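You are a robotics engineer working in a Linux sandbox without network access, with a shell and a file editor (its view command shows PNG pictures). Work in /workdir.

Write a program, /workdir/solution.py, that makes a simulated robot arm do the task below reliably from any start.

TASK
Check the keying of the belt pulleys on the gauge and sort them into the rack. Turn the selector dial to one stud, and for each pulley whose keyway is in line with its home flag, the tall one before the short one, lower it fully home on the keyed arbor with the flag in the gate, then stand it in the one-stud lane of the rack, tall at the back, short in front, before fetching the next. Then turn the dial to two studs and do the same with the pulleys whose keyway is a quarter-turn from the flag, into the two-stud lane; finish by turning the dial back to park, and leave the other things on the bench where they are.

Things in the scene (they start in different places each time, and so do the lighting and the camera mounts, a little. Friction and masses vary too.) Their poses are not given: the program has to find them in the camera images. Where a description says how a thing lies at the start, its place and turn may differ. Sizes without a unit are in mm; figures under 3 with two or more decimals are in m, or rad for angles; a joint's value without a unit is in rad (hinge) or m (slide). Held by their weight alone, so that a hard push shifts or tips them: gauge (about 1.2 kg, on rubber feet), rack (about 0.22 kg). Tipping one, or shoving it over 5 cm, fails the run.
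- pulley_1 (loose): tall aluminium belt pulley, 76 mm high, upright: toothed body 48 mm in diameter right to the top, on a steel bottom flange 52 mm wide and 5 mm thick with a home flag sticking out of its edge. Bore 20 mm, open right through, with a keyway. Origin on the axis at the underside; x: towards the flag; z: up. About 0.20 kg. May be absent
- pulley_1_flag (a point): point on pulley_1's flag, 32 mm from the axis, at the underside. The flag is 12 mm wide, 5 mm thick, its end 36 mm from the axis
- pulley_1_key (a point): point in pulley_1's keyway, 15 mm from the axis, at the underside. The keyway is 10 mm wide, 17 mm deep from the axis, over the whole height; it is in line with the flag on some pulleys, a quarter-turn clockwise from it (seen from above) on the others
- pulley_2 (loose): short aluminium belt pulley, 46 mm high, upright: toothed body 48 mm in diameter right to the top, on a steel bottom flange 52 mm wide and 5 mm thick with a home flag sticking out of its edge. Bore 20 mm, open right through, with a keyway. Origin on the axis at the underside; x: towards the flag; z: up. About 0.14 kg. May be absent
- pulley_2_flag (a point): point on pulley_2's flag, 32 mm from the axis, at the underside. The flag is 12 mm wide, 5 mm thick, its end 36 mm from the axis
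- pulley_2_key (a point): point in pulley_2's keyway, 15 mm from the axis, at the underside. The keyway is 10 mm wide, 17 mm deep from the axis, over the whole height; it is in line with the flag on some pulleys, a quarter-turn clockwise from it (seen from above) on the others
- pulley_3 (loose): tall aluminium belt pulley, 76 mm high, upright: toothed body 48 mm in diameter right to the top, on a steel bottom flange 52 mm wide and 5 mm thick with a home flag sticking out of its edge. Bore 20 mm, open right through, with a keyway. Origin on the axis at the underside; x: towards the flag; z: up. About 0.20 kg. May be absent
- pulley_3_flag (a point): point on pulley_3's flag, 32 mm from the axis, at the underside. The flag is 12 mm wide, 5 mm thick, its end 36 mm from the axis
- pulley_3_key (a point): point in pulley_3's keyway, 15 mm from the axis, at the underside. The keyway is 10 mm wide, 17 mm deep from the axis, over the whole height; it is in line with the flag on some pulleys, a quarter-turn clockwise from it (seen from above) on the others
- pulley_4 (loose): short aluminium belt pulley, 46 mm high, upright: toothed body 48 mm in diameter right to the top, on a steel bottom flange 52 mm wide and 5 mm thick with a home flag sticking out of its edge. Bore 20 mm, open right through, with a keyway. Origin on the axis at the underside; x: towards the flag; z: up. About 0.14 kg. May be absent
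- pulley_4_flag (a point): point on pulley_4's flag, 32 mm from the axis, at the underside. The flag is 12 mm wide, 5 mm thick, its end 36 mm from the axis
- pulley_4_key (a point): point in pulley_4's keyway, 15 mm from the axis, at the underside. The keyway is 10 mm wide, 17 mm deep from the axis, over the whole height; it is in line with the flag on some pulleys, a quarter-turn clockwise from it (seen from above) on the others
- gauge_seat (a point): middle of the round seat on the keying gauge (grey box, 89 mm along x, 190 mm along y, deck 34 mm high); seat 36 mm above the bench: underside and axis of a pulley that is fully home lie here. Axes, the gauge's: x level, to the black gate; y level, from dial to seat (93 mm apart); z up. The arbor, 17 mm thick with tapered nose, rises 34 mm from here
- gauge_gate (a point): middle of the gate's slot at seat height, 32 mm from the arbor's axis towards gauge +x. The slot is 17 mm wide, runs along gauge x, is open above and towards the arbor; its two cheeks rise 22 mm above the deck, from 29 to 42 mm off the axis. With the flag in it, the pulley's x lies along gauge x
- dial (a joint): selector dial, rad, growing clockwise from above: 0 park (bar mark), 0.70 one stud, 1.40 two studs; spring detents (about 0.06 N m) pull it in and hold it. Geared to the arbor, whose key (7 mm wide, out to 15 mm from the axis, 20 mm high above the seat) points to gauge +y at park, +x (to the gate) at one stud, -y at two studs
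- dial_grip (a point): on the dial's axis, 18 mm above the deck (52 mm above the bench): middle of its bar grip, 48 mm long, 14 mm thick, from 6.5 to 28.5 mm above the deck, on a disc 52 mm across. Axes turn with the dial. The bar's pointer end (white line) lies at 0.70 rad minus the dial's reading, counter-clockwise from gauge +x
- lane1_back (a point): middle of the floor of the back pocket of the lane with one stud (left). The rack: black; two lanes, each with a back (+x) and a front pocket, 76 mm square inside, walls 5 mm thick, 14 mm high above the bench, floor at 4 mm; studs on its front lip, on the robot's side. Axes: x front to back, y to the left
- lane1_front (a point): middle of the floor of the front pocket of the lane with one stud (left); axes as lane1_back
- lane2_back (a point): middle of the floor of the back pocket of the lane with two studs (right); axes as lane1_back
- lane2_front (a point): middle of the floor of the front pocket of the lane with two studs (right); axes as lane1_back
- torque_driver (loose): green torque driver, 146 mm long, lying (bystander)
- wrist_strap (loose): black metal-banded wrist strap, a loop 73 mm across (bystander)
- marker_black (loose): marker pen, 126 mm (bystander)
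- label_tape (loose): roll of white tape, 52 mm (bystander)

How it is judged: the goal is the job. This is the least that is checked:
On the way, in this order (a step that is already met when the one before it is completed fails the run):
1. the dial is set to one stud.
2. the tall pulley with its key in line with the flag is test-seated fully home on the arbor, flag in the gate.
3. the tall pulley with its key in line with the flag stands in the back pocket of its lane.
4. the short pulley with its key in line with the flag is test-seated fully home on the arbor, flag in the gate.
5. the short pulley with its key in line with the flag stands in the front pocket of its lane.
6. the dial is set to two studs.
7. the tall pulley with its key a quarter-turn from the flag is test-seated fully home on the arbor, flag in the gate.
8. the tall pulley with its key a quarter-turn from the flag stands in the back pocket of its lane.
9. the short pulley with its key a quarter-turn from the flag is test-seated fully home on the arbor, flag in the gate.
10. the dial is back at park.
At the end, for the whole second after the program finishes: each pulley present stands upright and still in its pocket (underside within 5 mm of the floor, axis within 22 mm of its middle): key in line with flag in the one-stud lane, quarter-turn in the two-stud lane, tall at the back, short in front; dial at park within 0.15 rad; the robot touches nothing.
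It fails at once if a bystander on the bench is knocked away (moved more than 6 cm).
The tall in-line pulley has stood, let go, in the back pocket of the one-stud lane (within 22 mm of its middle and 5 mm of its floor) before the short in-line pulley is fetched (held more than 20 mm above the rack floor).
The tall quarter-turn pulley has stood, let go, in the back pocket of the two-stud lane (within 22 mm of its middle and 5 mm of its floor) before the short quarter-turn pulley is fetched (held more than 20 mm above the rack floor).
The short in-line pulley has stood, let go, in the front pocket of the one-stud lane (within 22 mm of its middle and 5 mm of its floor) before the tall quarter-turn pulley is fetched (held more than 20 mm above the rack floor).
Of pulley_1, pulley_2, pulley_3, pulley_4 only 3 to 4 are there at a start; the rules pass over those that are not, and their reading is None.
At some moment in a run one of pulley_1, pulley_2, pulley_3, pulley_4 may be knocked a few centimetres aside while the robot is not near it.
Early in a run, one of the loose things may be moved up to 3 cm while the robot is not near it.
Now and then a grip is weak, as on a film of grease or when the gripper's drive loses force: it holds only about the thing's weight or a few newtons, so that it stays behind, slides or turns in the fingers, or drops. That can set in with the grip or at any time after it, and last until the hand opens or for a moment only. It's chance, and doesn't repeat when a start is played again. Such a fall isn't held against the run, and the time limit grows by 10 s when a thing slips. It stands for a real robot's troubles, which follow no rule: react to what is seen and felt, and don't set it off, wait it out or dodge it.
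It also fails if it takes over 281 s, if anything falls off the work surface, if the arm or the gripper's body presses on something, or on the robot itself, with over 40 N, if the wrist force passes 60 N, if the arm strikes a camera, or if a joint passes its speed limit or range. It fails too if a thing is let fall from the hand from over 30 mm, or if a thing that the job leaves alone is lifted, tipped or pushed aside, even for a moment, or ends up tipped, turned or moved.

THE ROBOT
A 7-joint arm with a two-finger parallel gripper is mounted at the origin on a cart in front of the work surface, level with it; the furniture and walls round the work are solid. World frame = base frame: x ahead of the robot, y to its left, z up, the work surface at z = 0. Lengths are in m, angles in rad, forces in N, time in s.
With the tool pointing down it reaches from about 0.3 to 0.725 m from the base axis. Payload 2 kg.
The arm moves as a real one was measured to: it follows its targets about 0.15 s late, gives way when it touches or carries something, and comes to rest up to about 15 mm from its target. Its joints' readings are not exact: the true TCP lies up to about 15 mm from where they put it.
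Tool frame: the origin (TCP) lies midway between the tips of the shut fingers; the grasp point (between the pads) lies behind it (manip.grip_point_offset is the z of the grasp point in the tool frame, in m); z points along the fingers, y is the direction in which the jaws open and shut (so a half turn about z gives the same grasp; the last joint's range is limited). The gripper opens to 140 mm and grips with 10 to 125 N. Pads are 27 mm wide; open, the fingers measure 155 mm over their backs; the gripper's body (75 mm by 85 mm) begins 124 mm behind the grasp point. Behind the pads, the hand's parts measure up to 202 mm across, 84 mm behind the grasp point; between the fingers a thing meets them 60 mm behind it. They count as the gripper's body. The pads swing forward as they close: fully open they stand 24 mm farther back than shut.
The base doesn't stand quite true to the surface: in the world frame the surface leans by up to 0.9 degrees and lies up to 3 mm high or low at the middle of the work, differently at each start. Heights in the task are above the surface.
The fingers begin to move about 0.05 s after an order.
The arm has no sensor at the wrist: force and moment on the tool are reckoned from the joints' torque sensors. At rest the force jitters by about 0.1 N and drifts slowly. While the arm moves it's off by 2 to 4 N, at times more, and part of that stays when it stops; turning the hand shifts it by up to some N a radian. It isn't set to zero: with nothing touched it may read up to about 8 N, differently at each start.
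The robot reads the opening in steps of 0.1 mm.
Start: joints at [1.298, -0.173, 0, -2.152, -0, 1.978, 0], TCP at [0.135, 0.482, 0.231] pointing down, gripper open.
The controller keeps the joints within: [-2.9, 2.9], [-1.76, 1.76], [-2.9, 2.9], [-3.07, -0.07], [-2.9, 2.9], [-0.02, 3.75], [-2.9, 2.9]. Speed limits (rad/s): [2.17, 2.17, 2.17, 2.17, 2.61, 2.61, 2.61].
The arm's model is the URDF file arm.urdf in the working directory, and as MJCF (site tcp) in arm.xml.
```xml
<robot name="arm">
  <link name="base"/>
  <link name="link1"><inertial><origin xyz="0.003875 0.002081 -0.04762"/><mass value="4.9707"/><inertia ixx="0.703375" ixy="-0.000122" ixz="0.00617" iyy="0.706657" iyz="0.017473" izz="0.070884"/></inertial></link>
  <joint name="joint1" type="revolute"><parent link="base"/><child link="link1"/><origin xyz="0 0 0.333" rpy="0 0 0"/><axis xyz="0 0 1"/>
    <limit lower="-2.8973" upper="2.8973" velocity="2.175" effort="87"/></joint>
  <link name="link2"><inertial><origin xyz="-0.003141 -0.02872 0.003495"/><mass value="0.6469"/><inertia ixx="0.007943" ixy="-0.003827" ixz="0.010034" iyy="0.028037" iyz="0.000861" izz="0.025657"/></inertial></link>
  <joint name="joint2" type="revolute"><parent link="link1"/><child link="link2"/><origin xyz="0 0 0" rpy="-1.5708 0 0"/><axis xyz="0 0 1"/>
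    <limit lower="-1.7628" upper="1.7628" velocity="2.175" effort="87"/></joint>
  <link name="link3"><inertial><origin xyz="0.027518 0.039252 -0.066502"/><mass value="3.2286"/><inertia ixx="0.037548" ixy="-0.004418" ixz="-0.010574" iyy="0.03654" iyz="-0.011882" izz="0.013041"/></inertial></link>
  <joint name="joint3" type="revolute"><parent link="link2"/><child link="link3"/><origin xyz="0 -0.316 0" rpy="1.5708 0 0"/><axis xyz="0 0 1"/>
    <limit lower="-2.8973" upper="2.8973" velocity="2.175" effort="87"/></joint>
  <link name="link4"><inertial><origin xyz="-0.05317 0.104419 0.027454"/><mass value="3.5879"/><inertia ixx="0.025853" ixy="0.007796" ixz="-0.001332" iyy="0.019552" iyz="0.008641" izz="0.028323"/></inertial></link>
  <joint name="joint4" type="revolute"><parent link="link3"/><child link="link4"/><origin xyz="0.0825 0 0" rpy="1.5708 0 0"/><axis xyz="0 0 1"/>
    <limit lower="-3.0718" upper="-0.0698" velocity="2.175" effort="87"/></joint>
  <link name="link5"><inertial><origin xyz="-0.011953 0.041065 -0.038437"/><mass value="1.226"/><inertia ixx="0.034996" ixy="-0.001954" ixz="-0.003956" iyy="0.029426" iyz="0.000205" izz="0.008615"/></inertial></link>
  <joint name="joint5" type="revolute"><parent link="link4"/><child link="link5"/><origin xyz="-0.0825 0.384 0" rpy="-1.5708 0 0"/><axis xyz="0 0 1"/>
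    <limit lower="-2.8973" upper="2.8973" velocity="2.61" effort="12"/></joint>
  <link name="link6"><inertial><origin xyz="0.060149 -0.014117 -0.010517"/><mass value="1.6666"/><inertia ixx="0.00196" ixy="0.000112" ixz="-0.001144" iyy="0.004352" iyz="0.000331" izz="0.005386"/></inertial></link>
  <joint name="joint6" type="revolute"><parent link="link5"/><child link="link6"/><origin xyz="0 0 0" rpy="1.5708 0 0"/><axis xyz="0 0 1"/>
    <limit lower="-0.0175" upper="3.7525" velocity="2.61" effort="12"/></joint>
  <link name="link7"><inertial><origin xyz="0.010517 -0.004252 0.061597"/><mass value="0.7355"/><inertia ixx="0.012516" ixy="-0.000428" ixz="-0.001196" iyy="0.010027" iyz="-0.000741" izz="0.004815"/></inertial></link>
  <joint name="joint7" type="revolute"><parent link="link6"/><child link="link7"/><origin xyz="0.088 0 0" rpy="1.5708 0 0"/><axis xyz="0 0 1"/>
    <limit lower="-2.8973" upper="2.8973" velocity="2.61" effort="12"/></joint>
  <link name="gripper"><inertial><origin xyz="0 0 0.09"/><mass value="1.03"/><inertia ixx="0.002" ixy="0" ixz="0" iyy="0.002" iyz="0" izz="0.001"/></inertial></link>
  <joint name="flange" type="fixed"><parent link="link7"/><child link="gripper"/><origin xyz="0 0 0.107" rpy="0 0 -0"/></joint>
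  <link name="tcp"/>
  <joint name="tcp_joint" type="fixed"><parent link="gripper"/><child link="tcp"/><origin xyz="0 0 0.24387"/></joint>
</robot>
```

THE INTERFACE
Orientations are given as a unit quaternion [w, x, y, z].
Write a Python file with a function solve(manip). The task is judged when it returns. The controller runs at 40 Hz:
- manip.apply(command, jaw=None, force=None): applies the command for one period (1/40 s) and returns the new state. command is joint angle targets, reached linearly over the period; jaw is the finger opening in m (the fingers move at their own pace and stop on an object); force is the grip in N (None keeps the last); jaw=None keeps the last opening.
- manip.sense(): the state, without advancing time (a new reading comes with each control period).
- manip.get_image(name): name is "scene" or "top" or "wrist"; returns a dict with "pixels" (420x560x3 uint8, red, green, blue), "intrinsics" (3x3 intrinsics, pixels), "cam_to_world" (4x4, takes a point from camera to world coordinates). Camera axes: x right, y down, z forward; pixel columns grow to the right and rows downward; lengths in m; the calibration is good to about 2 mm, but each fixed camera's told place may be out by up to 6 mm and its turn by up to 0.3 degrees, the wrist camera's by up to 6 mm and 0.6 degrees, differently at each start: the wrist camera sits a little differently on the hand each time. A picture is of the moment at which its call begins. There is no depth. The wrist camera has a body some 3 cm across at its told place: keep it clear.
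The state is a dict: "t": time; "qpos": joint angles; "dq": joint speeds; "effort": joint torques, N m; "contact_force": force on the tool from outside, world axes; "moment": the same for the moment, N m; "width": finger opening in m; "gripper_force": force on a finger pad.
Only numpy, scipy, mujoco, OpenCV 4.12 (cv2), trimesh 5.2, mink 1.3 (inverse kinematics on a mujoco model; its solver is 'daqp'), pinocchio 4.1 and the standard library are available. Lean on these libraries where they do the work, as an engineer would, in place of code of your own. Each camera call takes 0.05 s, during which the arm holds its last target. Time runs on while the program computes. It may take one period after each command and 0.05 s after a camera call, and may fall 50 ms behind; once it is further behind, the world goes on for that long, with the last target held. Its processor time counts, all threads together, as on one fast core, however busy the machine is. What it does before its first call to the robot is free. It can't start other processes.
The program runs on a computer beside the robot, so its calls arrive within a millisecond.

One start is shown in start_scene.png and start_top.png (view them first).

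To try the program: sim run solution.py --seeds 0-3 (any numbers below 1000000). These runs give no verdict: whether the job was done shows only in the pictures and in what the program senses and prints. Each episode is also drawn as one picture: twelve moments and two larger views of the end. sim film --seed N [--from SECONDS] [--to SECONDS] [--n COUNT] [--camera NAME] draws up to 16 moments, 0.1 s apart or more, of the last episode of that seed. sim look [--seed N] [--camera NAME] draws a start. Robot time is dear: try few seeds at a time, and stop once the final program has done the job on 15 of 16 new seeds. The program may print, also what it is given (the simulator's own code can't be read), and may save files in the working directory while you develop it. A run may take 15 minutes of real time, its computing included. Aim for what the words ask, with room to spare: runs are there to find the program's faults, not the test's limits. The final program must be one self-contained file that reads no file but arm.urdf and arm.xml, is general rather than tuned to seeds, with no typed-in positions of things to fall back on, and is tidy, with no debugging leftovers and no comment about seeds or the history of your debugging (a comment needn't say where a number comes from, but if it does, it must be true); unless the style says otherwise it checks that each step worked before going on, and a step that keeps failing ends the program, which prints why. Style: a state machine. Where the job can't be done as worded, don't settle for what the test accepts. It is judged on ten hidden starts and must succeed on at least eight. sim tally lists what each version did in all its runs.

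View /workdir/start_scene.png

View /workdir/start_top.png

```bash
cd /workdir; ls -la; cat arm.xml; sim --help; sim run --help; sim look --help; sim film --help; nproc; free -g; python -V
```

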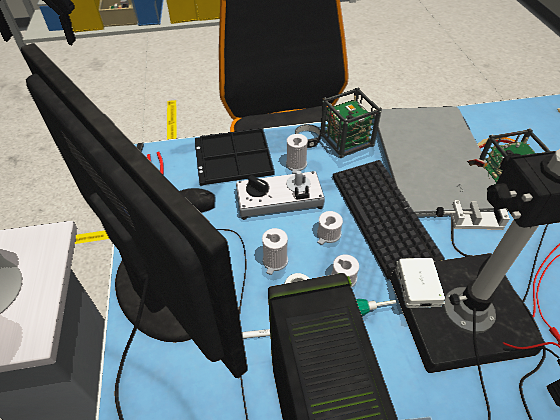

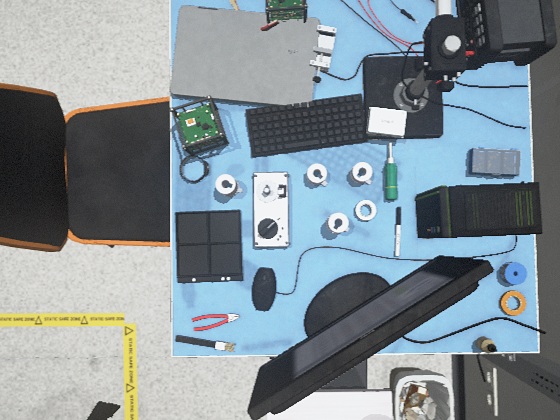

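```text
total 796
drwxr-xr-x  3 agent agent   4096 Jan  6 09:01 .
drwxr-xr-x 23 root  root    4096 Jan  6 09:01 ..
-rw-r--r--  1 agent agent   3564 Jan  1  1970 arm.urdf
-rw-r--r--  1 agent agent   2537 Jan  1  1970 arm.xml
drwxr-xr-x  2 agent agent   4096 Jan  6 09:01 pics
-rw-r--r--  1 agent agent 392527 Jan  1  1970 start_scene.png
-rw-r--r--  1 agent agent 400981 Jan  1  1970 start_top.png
<mujoco model="arm">
  <compiler angle="radian" eulerseq="XYZ"/>
  <worldbody>
    <body name="link1" pos="0 0 0.333" euler="0 0 0">
      <joint name="joint1" axis="0 0 1" range="-2.8973 2.8973" armature="0.135"/>
      <inertial pos="0.003875 0.002081 -0.04762" mass="4.9707" fullinertia="0.703375 0.706657 0.070884 -0.000122 0.00617 0.017473"/>
      <body name="link2" pos="0 0 0" euler="-1.5708 0 0">
        <joint name="joint2" axis="0 0 1" range="-1.7628 1.7628" armature="0.271"/>
        <inertial pos="-0.003141 -0.02872 0.003495" mass="0.6469" fullinertia="0.007943 0.028037 0.025657 -0.003827 0.010034 0.000861"/>
        <body name="link3" pos="0 -0.316 0" euler="1.5708 0 0">
          <joint name="joint3" axis="0 0 1" range="-2.8973 2.8973" armature="0.0984"/>
          <inertial pos="0.027518 0.039252 -0.066502" mass="3.2286" fullinertia="0.037548 0.03654 0.013041 -0.004418 -0.010574 -0.011882"/>
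          <body name="link4" pos="0.0825 0 0" euler="1.5708 0 0">
            <joint name="joint4" axis="0 0 1" range="-3.0718 -0.0698" armature="0.0771"/>
            <inertial pos="-0.05317 0.104419 0.027454" mass="3.5879" fullinertia="0.025853 0.019552 0.028323 0.007796 -0.001332 0.008641"/>
            <body name="link5" pos="-0.0825 0.384 0" euler="-1.5708 0 0">
              <joint name="joint5" axis="0 0 1" range="-2.8973 2.8973" armature="0.0378"/>
              <inertial pos="-0.011953 0.041065 -0.038437" mass="1.226" fullinertia="0.034996 0.029426 0.008615 -0.001954 -0.003956 0.000205"/>
              <body name="link6" pos="0 0 0" euler="1.5708 0 0">
                <joint name="joint6" axis="0 0 1" range="-0.0175 3.7525" armature="0.0402"/>
                <inertial pos="0.060149 -0.014117 -0.010517" mass="1.6666" fullinertia="0.00196 0.004352 0.005386 0.000112 -0.001144 0.000331"/>
                <body name="link7" pos="0.088 0 0" euler="1.5708 0 0">
                  <joint name="joint7" axis="0 0 1" range="-2.8973 2.8973" armature="0.0228"/>
                  <inertial pos="0.010517 -0.004252 0.061597" mass="0.7355" fullinertia="0.012516 0.010027 0.004815 -0.000428 -0.001196 -0.000741"/>
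                  <body name="gripper" pos="0 0 0.107" euler="0 0 -0">
                    <inertial pos="0 0 0.090" mass="1.03" diaginertia="0.002 0.002 0.001"/>
                    <site name="tcp" pos="0 0 0.24387"/>
                  </body>
                </body>
              </body>
            </body>
          </body>
        </body>
      </body>
    </body>
  </worldbody>
</mujoco>usage: sim [-h] {run,look,film,tally} ...

positional arguments:
  {run,look,film,tally}

options:
  -h, --help            show this help message and exit
usage: sim run [-h] [--seeds SEEDS] [--film] program

positional arguments:
  program

options:
  -h, --help     show this help message and exit
  --seeds SEEDS
  --film
usage: sim look [-h] [--seed SEED] [--camera CAMERA]

options:
  -h, --help       show this help message and exit
  --seed SEED
  --camera CAMERA
usage: sim film [-h] [--seed SEED] [--from START] [--to STOP] [--n N]
                [--camera CAMERA]

options:
  -h, --help       show this help message and exit
  --seed SEED
  --from START
  --to STOP
  --n N
  --camera CAMERA
4
               total        used        free      shared  buff/cache   available
Mem:               7           0           6           0           0           7
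Swap:              0           0           0
Python 3.13.15
```

```bash
cd /workdir; for s in 0 1 2 3; do sim look --seed $s; done; sim look --seed 0 --camera wrist; ls pics; sim tally
```

```text
picture: /workdir/pics/look_1.png
picture: /workdir/pics/look_2.png
picture: /workdir/pics/look_3.png
picture: /workdir/pics/look_4.png
picture: /workdir/pics/look_5.png
look_1.png
look_2.png
look_3.png
look_4.png
look_5.png
no runs yet
```

View /workdir/pics/look_1.png

View /workdir/pics/look_2.png

View /workdir/pics/look_5.png

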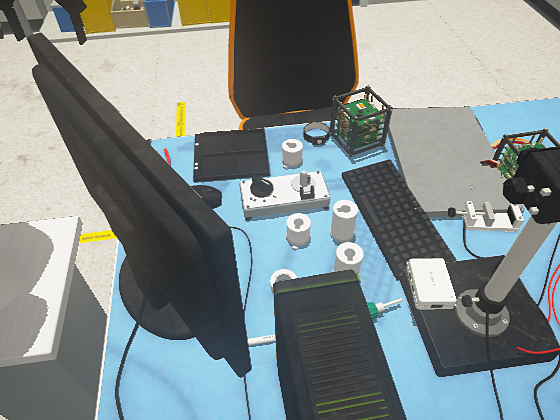

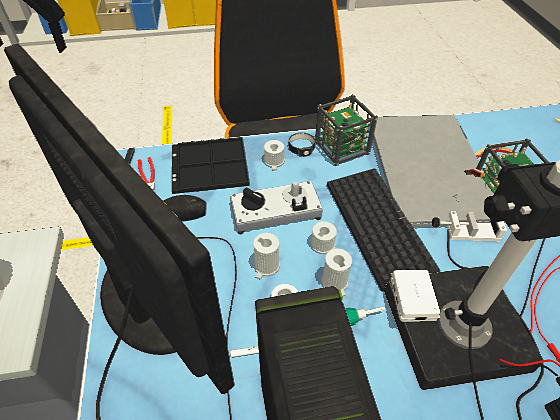

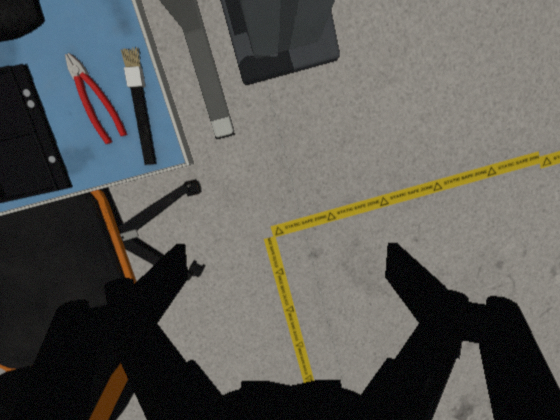

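```bash
cd /workdir; mkdir -p d; cat > probe0.py <<'E'
import numpy as np, pickle, time, os
def solve(manip):
    s=manip.sense(); print(s); print(manip.grip_point_offset, [a for a in dir(manip) if not a.startswith('_')])
    out={'s':s}
    for n in ['scene','top','wrist']:
        im=manip.get_image(n); out[n]=im
        print(n, im['intrinsics'], im['cam_to_world'])
    k=len([f for f in os.listdir('d') if f.startswith('p0_')])
    pickle.dump(out,open(f'd/p0_{time.time():.3f}.pk','wb'))
E
sim run probe0.py --seeds 0-1; ls d pics
```

```bash
cd /workdir; for s in 0 1 2 3 4 5 6 7; do sim look --seed $s --camera top; done; python -c "import matplotlib; print(matplotlib.__version__)"; pip list 2>/dev/null
```

```text
seed 0: ran (1.45 s)
  peaks (forces smoothed over 0.04 s; joint_speed as a share of its limit): {'wrist_N': 0.04, 'joint_speed': 0.0}
  printed:
    {'t': 0.0, 'qpos': array([ 1.29798273e+00, -1.70933766e-01,  3.36698856e-05, -2.15161048e+00,
           -3.53286093e-07,  1.97844708e+00,  3.26742135e-05]), 'dq': array([-3.26255591e-03, -1.44365176e-03, -2.93857036e-03,  2.82211577e-05,
            1.50222800e-03,  4.67485613e-03,  3.62708036e-04]), 'effort': array([  0.85831094, -27.9466399 ,   0.6315926 ,  24.74940264,
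             1.08307825,   2.24896637,  -0.18876614]), 'contact_force': array([ 2.1659029 ,  1.80059286, -2.86530175]), 'moment': array([ 0.23410738, -0.50085325, -0.13900628]), 'gripper_force': 0.0, 'width': 0.14003900000000002}
    -0.0188 ['Unreachable', 'apply', 'get_image', 'grip_point_offset', 'sense']
    scene [[442.84851041   0.         275.33335985]
     [  0.         442.84851041 205.50702492]
     [  0.           0.           1.        ]] [[ 0.98918264 -0.12237423  0.08088418  0.50233702]
     [-0.14477503 -0.72566402  0.67264547 -0.54602682]
     [-0.02361973 -0.67707923 -0.73553098  0.7341705 ]
     [ 0.          0.          0.          1.        ]]
    top [[547.20202043   0.         287.94278548]
     [  0.         547.20202043 214.61180384]
     [  0.           0.           1.        ]] [[ 0.00268807 -0.99851654  0.05438284  0.53235398]
     [-0.99997301 -0.00231221  0.00697309  0.08455478]
     [-0.00683701 -0.05440012 -0.99849581  1.37842228]
     [ 0.          0.          0.          1.        ]]
    wrist [[301.20681633   0.         285.33515289]
     [  0.         301.20681633 212.97531332]
     [  0.           0.           1.        ]] [[-9.62928317e-01  2.62066868e-01  6.39532047e-02  1.12614537e-01]
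     [ 2.69757054e-01  9.35855843e-01  2.26726650e-01  4.04892071e-01]
     [-4.33437163e-04  2.35573339e-01 -9.71856478e-01  4.54232063e-01]
     [ 0.00000000e+00  0.00000000e+00  0.00000000e+00  1.00000000e+00]]
seed 1: ran (1.45 s)
  peaks (forces smoothed over 0.04 s; joint_speed as a share of its limit): {'wrist_N': 0.06, 'joint_speed': 0.0}
  printed:
    {'t': 0.0, 'qpos': array([ 1.29800383e+00, -1.70891243e-01,  3.23423817e-05, -2.15162327e+00,
            5.79019160e-06,  1.97850984e+00, -8.90986237e-06]), 'dq': array([-0.0028511 , -0.00041205,  0.00313013,  0.00317278,  0.00209197,
            0.00312915,  0.00126854]), 'effort': array([  0.05438775, -26.25777393,  -0.15176046,  25.42135522,
             0.6478426 ,   3.22999343,  -0.16976687]), 'contact_force': array([-0.38449869, -3.40082571, -0.78430004]), 'moment': array([-0.14222295,  0.03142177, -0.11317628]), 'gripper_force': 0.0, 'width': 0.14003900000000002}
    -0.0188 ['Unreachable', 'apply', 'get_image', 'grip_point_offset', 'sense']
    scene [[442.84851041   0.         275.33335985]
     [  0.         442.84851041 205.50702492]
     [  0.           0.           1.        ]] [[ 0.98724512 -0.12651645  0.0966471   0.52750844]
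     [-0.15866893 -0.73197635  0.66259701 -0.52088293]
     [-0.01308603 -0.66948056 -0.7427143   0.74055791]
     [ 0.          0.          0.          1.        ]]
    top [[547.20202043   0.         287.94278548]
     [  0.         547.20202043 214.61180384]
     [  0.           0.           1.        ]] [[-0.01923024 -0.99965927  0.01765034  0.54880533]
     [-0.99979021  0.01910225 -0.00739147  0.08649874]
     [ 0.00705179 -0.01778877 -0.9998169   1.3716691 ]
     [ 0.          0.          0.          1.        ]]
    wrist [[301.20681633   0.         285.33515289]
     [  0.         301.20681633 212.97531332]
     [  0.           0.           1.        ]] [[-9.62935830e-01  2.62040260e-01  6.39491152e-02  1.12602992e-01]
     [ 2.69730227e-01  9.35865195e-01  2.26719962e-01  4.04901053e-01]
     [-4.37993300e-04  2.35565784e-01 -9.71858307e-01  4.54227980e-01]
     [ 0.00000000e+00  0.00000000e+00  0.00000000e+00  1.00000000e+00]]
2 run
d:
p0_1799226188.962.pk
p0_1799226189.004.pk

pics:
look_1.png
look_2.png
look_3.png
look_4.png
look_5.png
```

```text
picture: /workdir/pics/look_6.png
picture: /workdir/pics/look_7.png
picture: /workdir/pics/look_8.png
picture: /workdir/pics/look_9.png
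picture: /workdir/pics/look_10.png
picture: /workdir/pics/look_11.png
picture: /workdir/pics/look_12.png
picture: /workdir/pics/look_13.png
Traceback (most recent call last):
  File "<string>", line 1, in <module>
    import matplotlib; print(matplotlib.__version__)
    ^^^^^^^^^^^^^^^^^
ModuleNotFoundError: No module named 'matplotlib'
```

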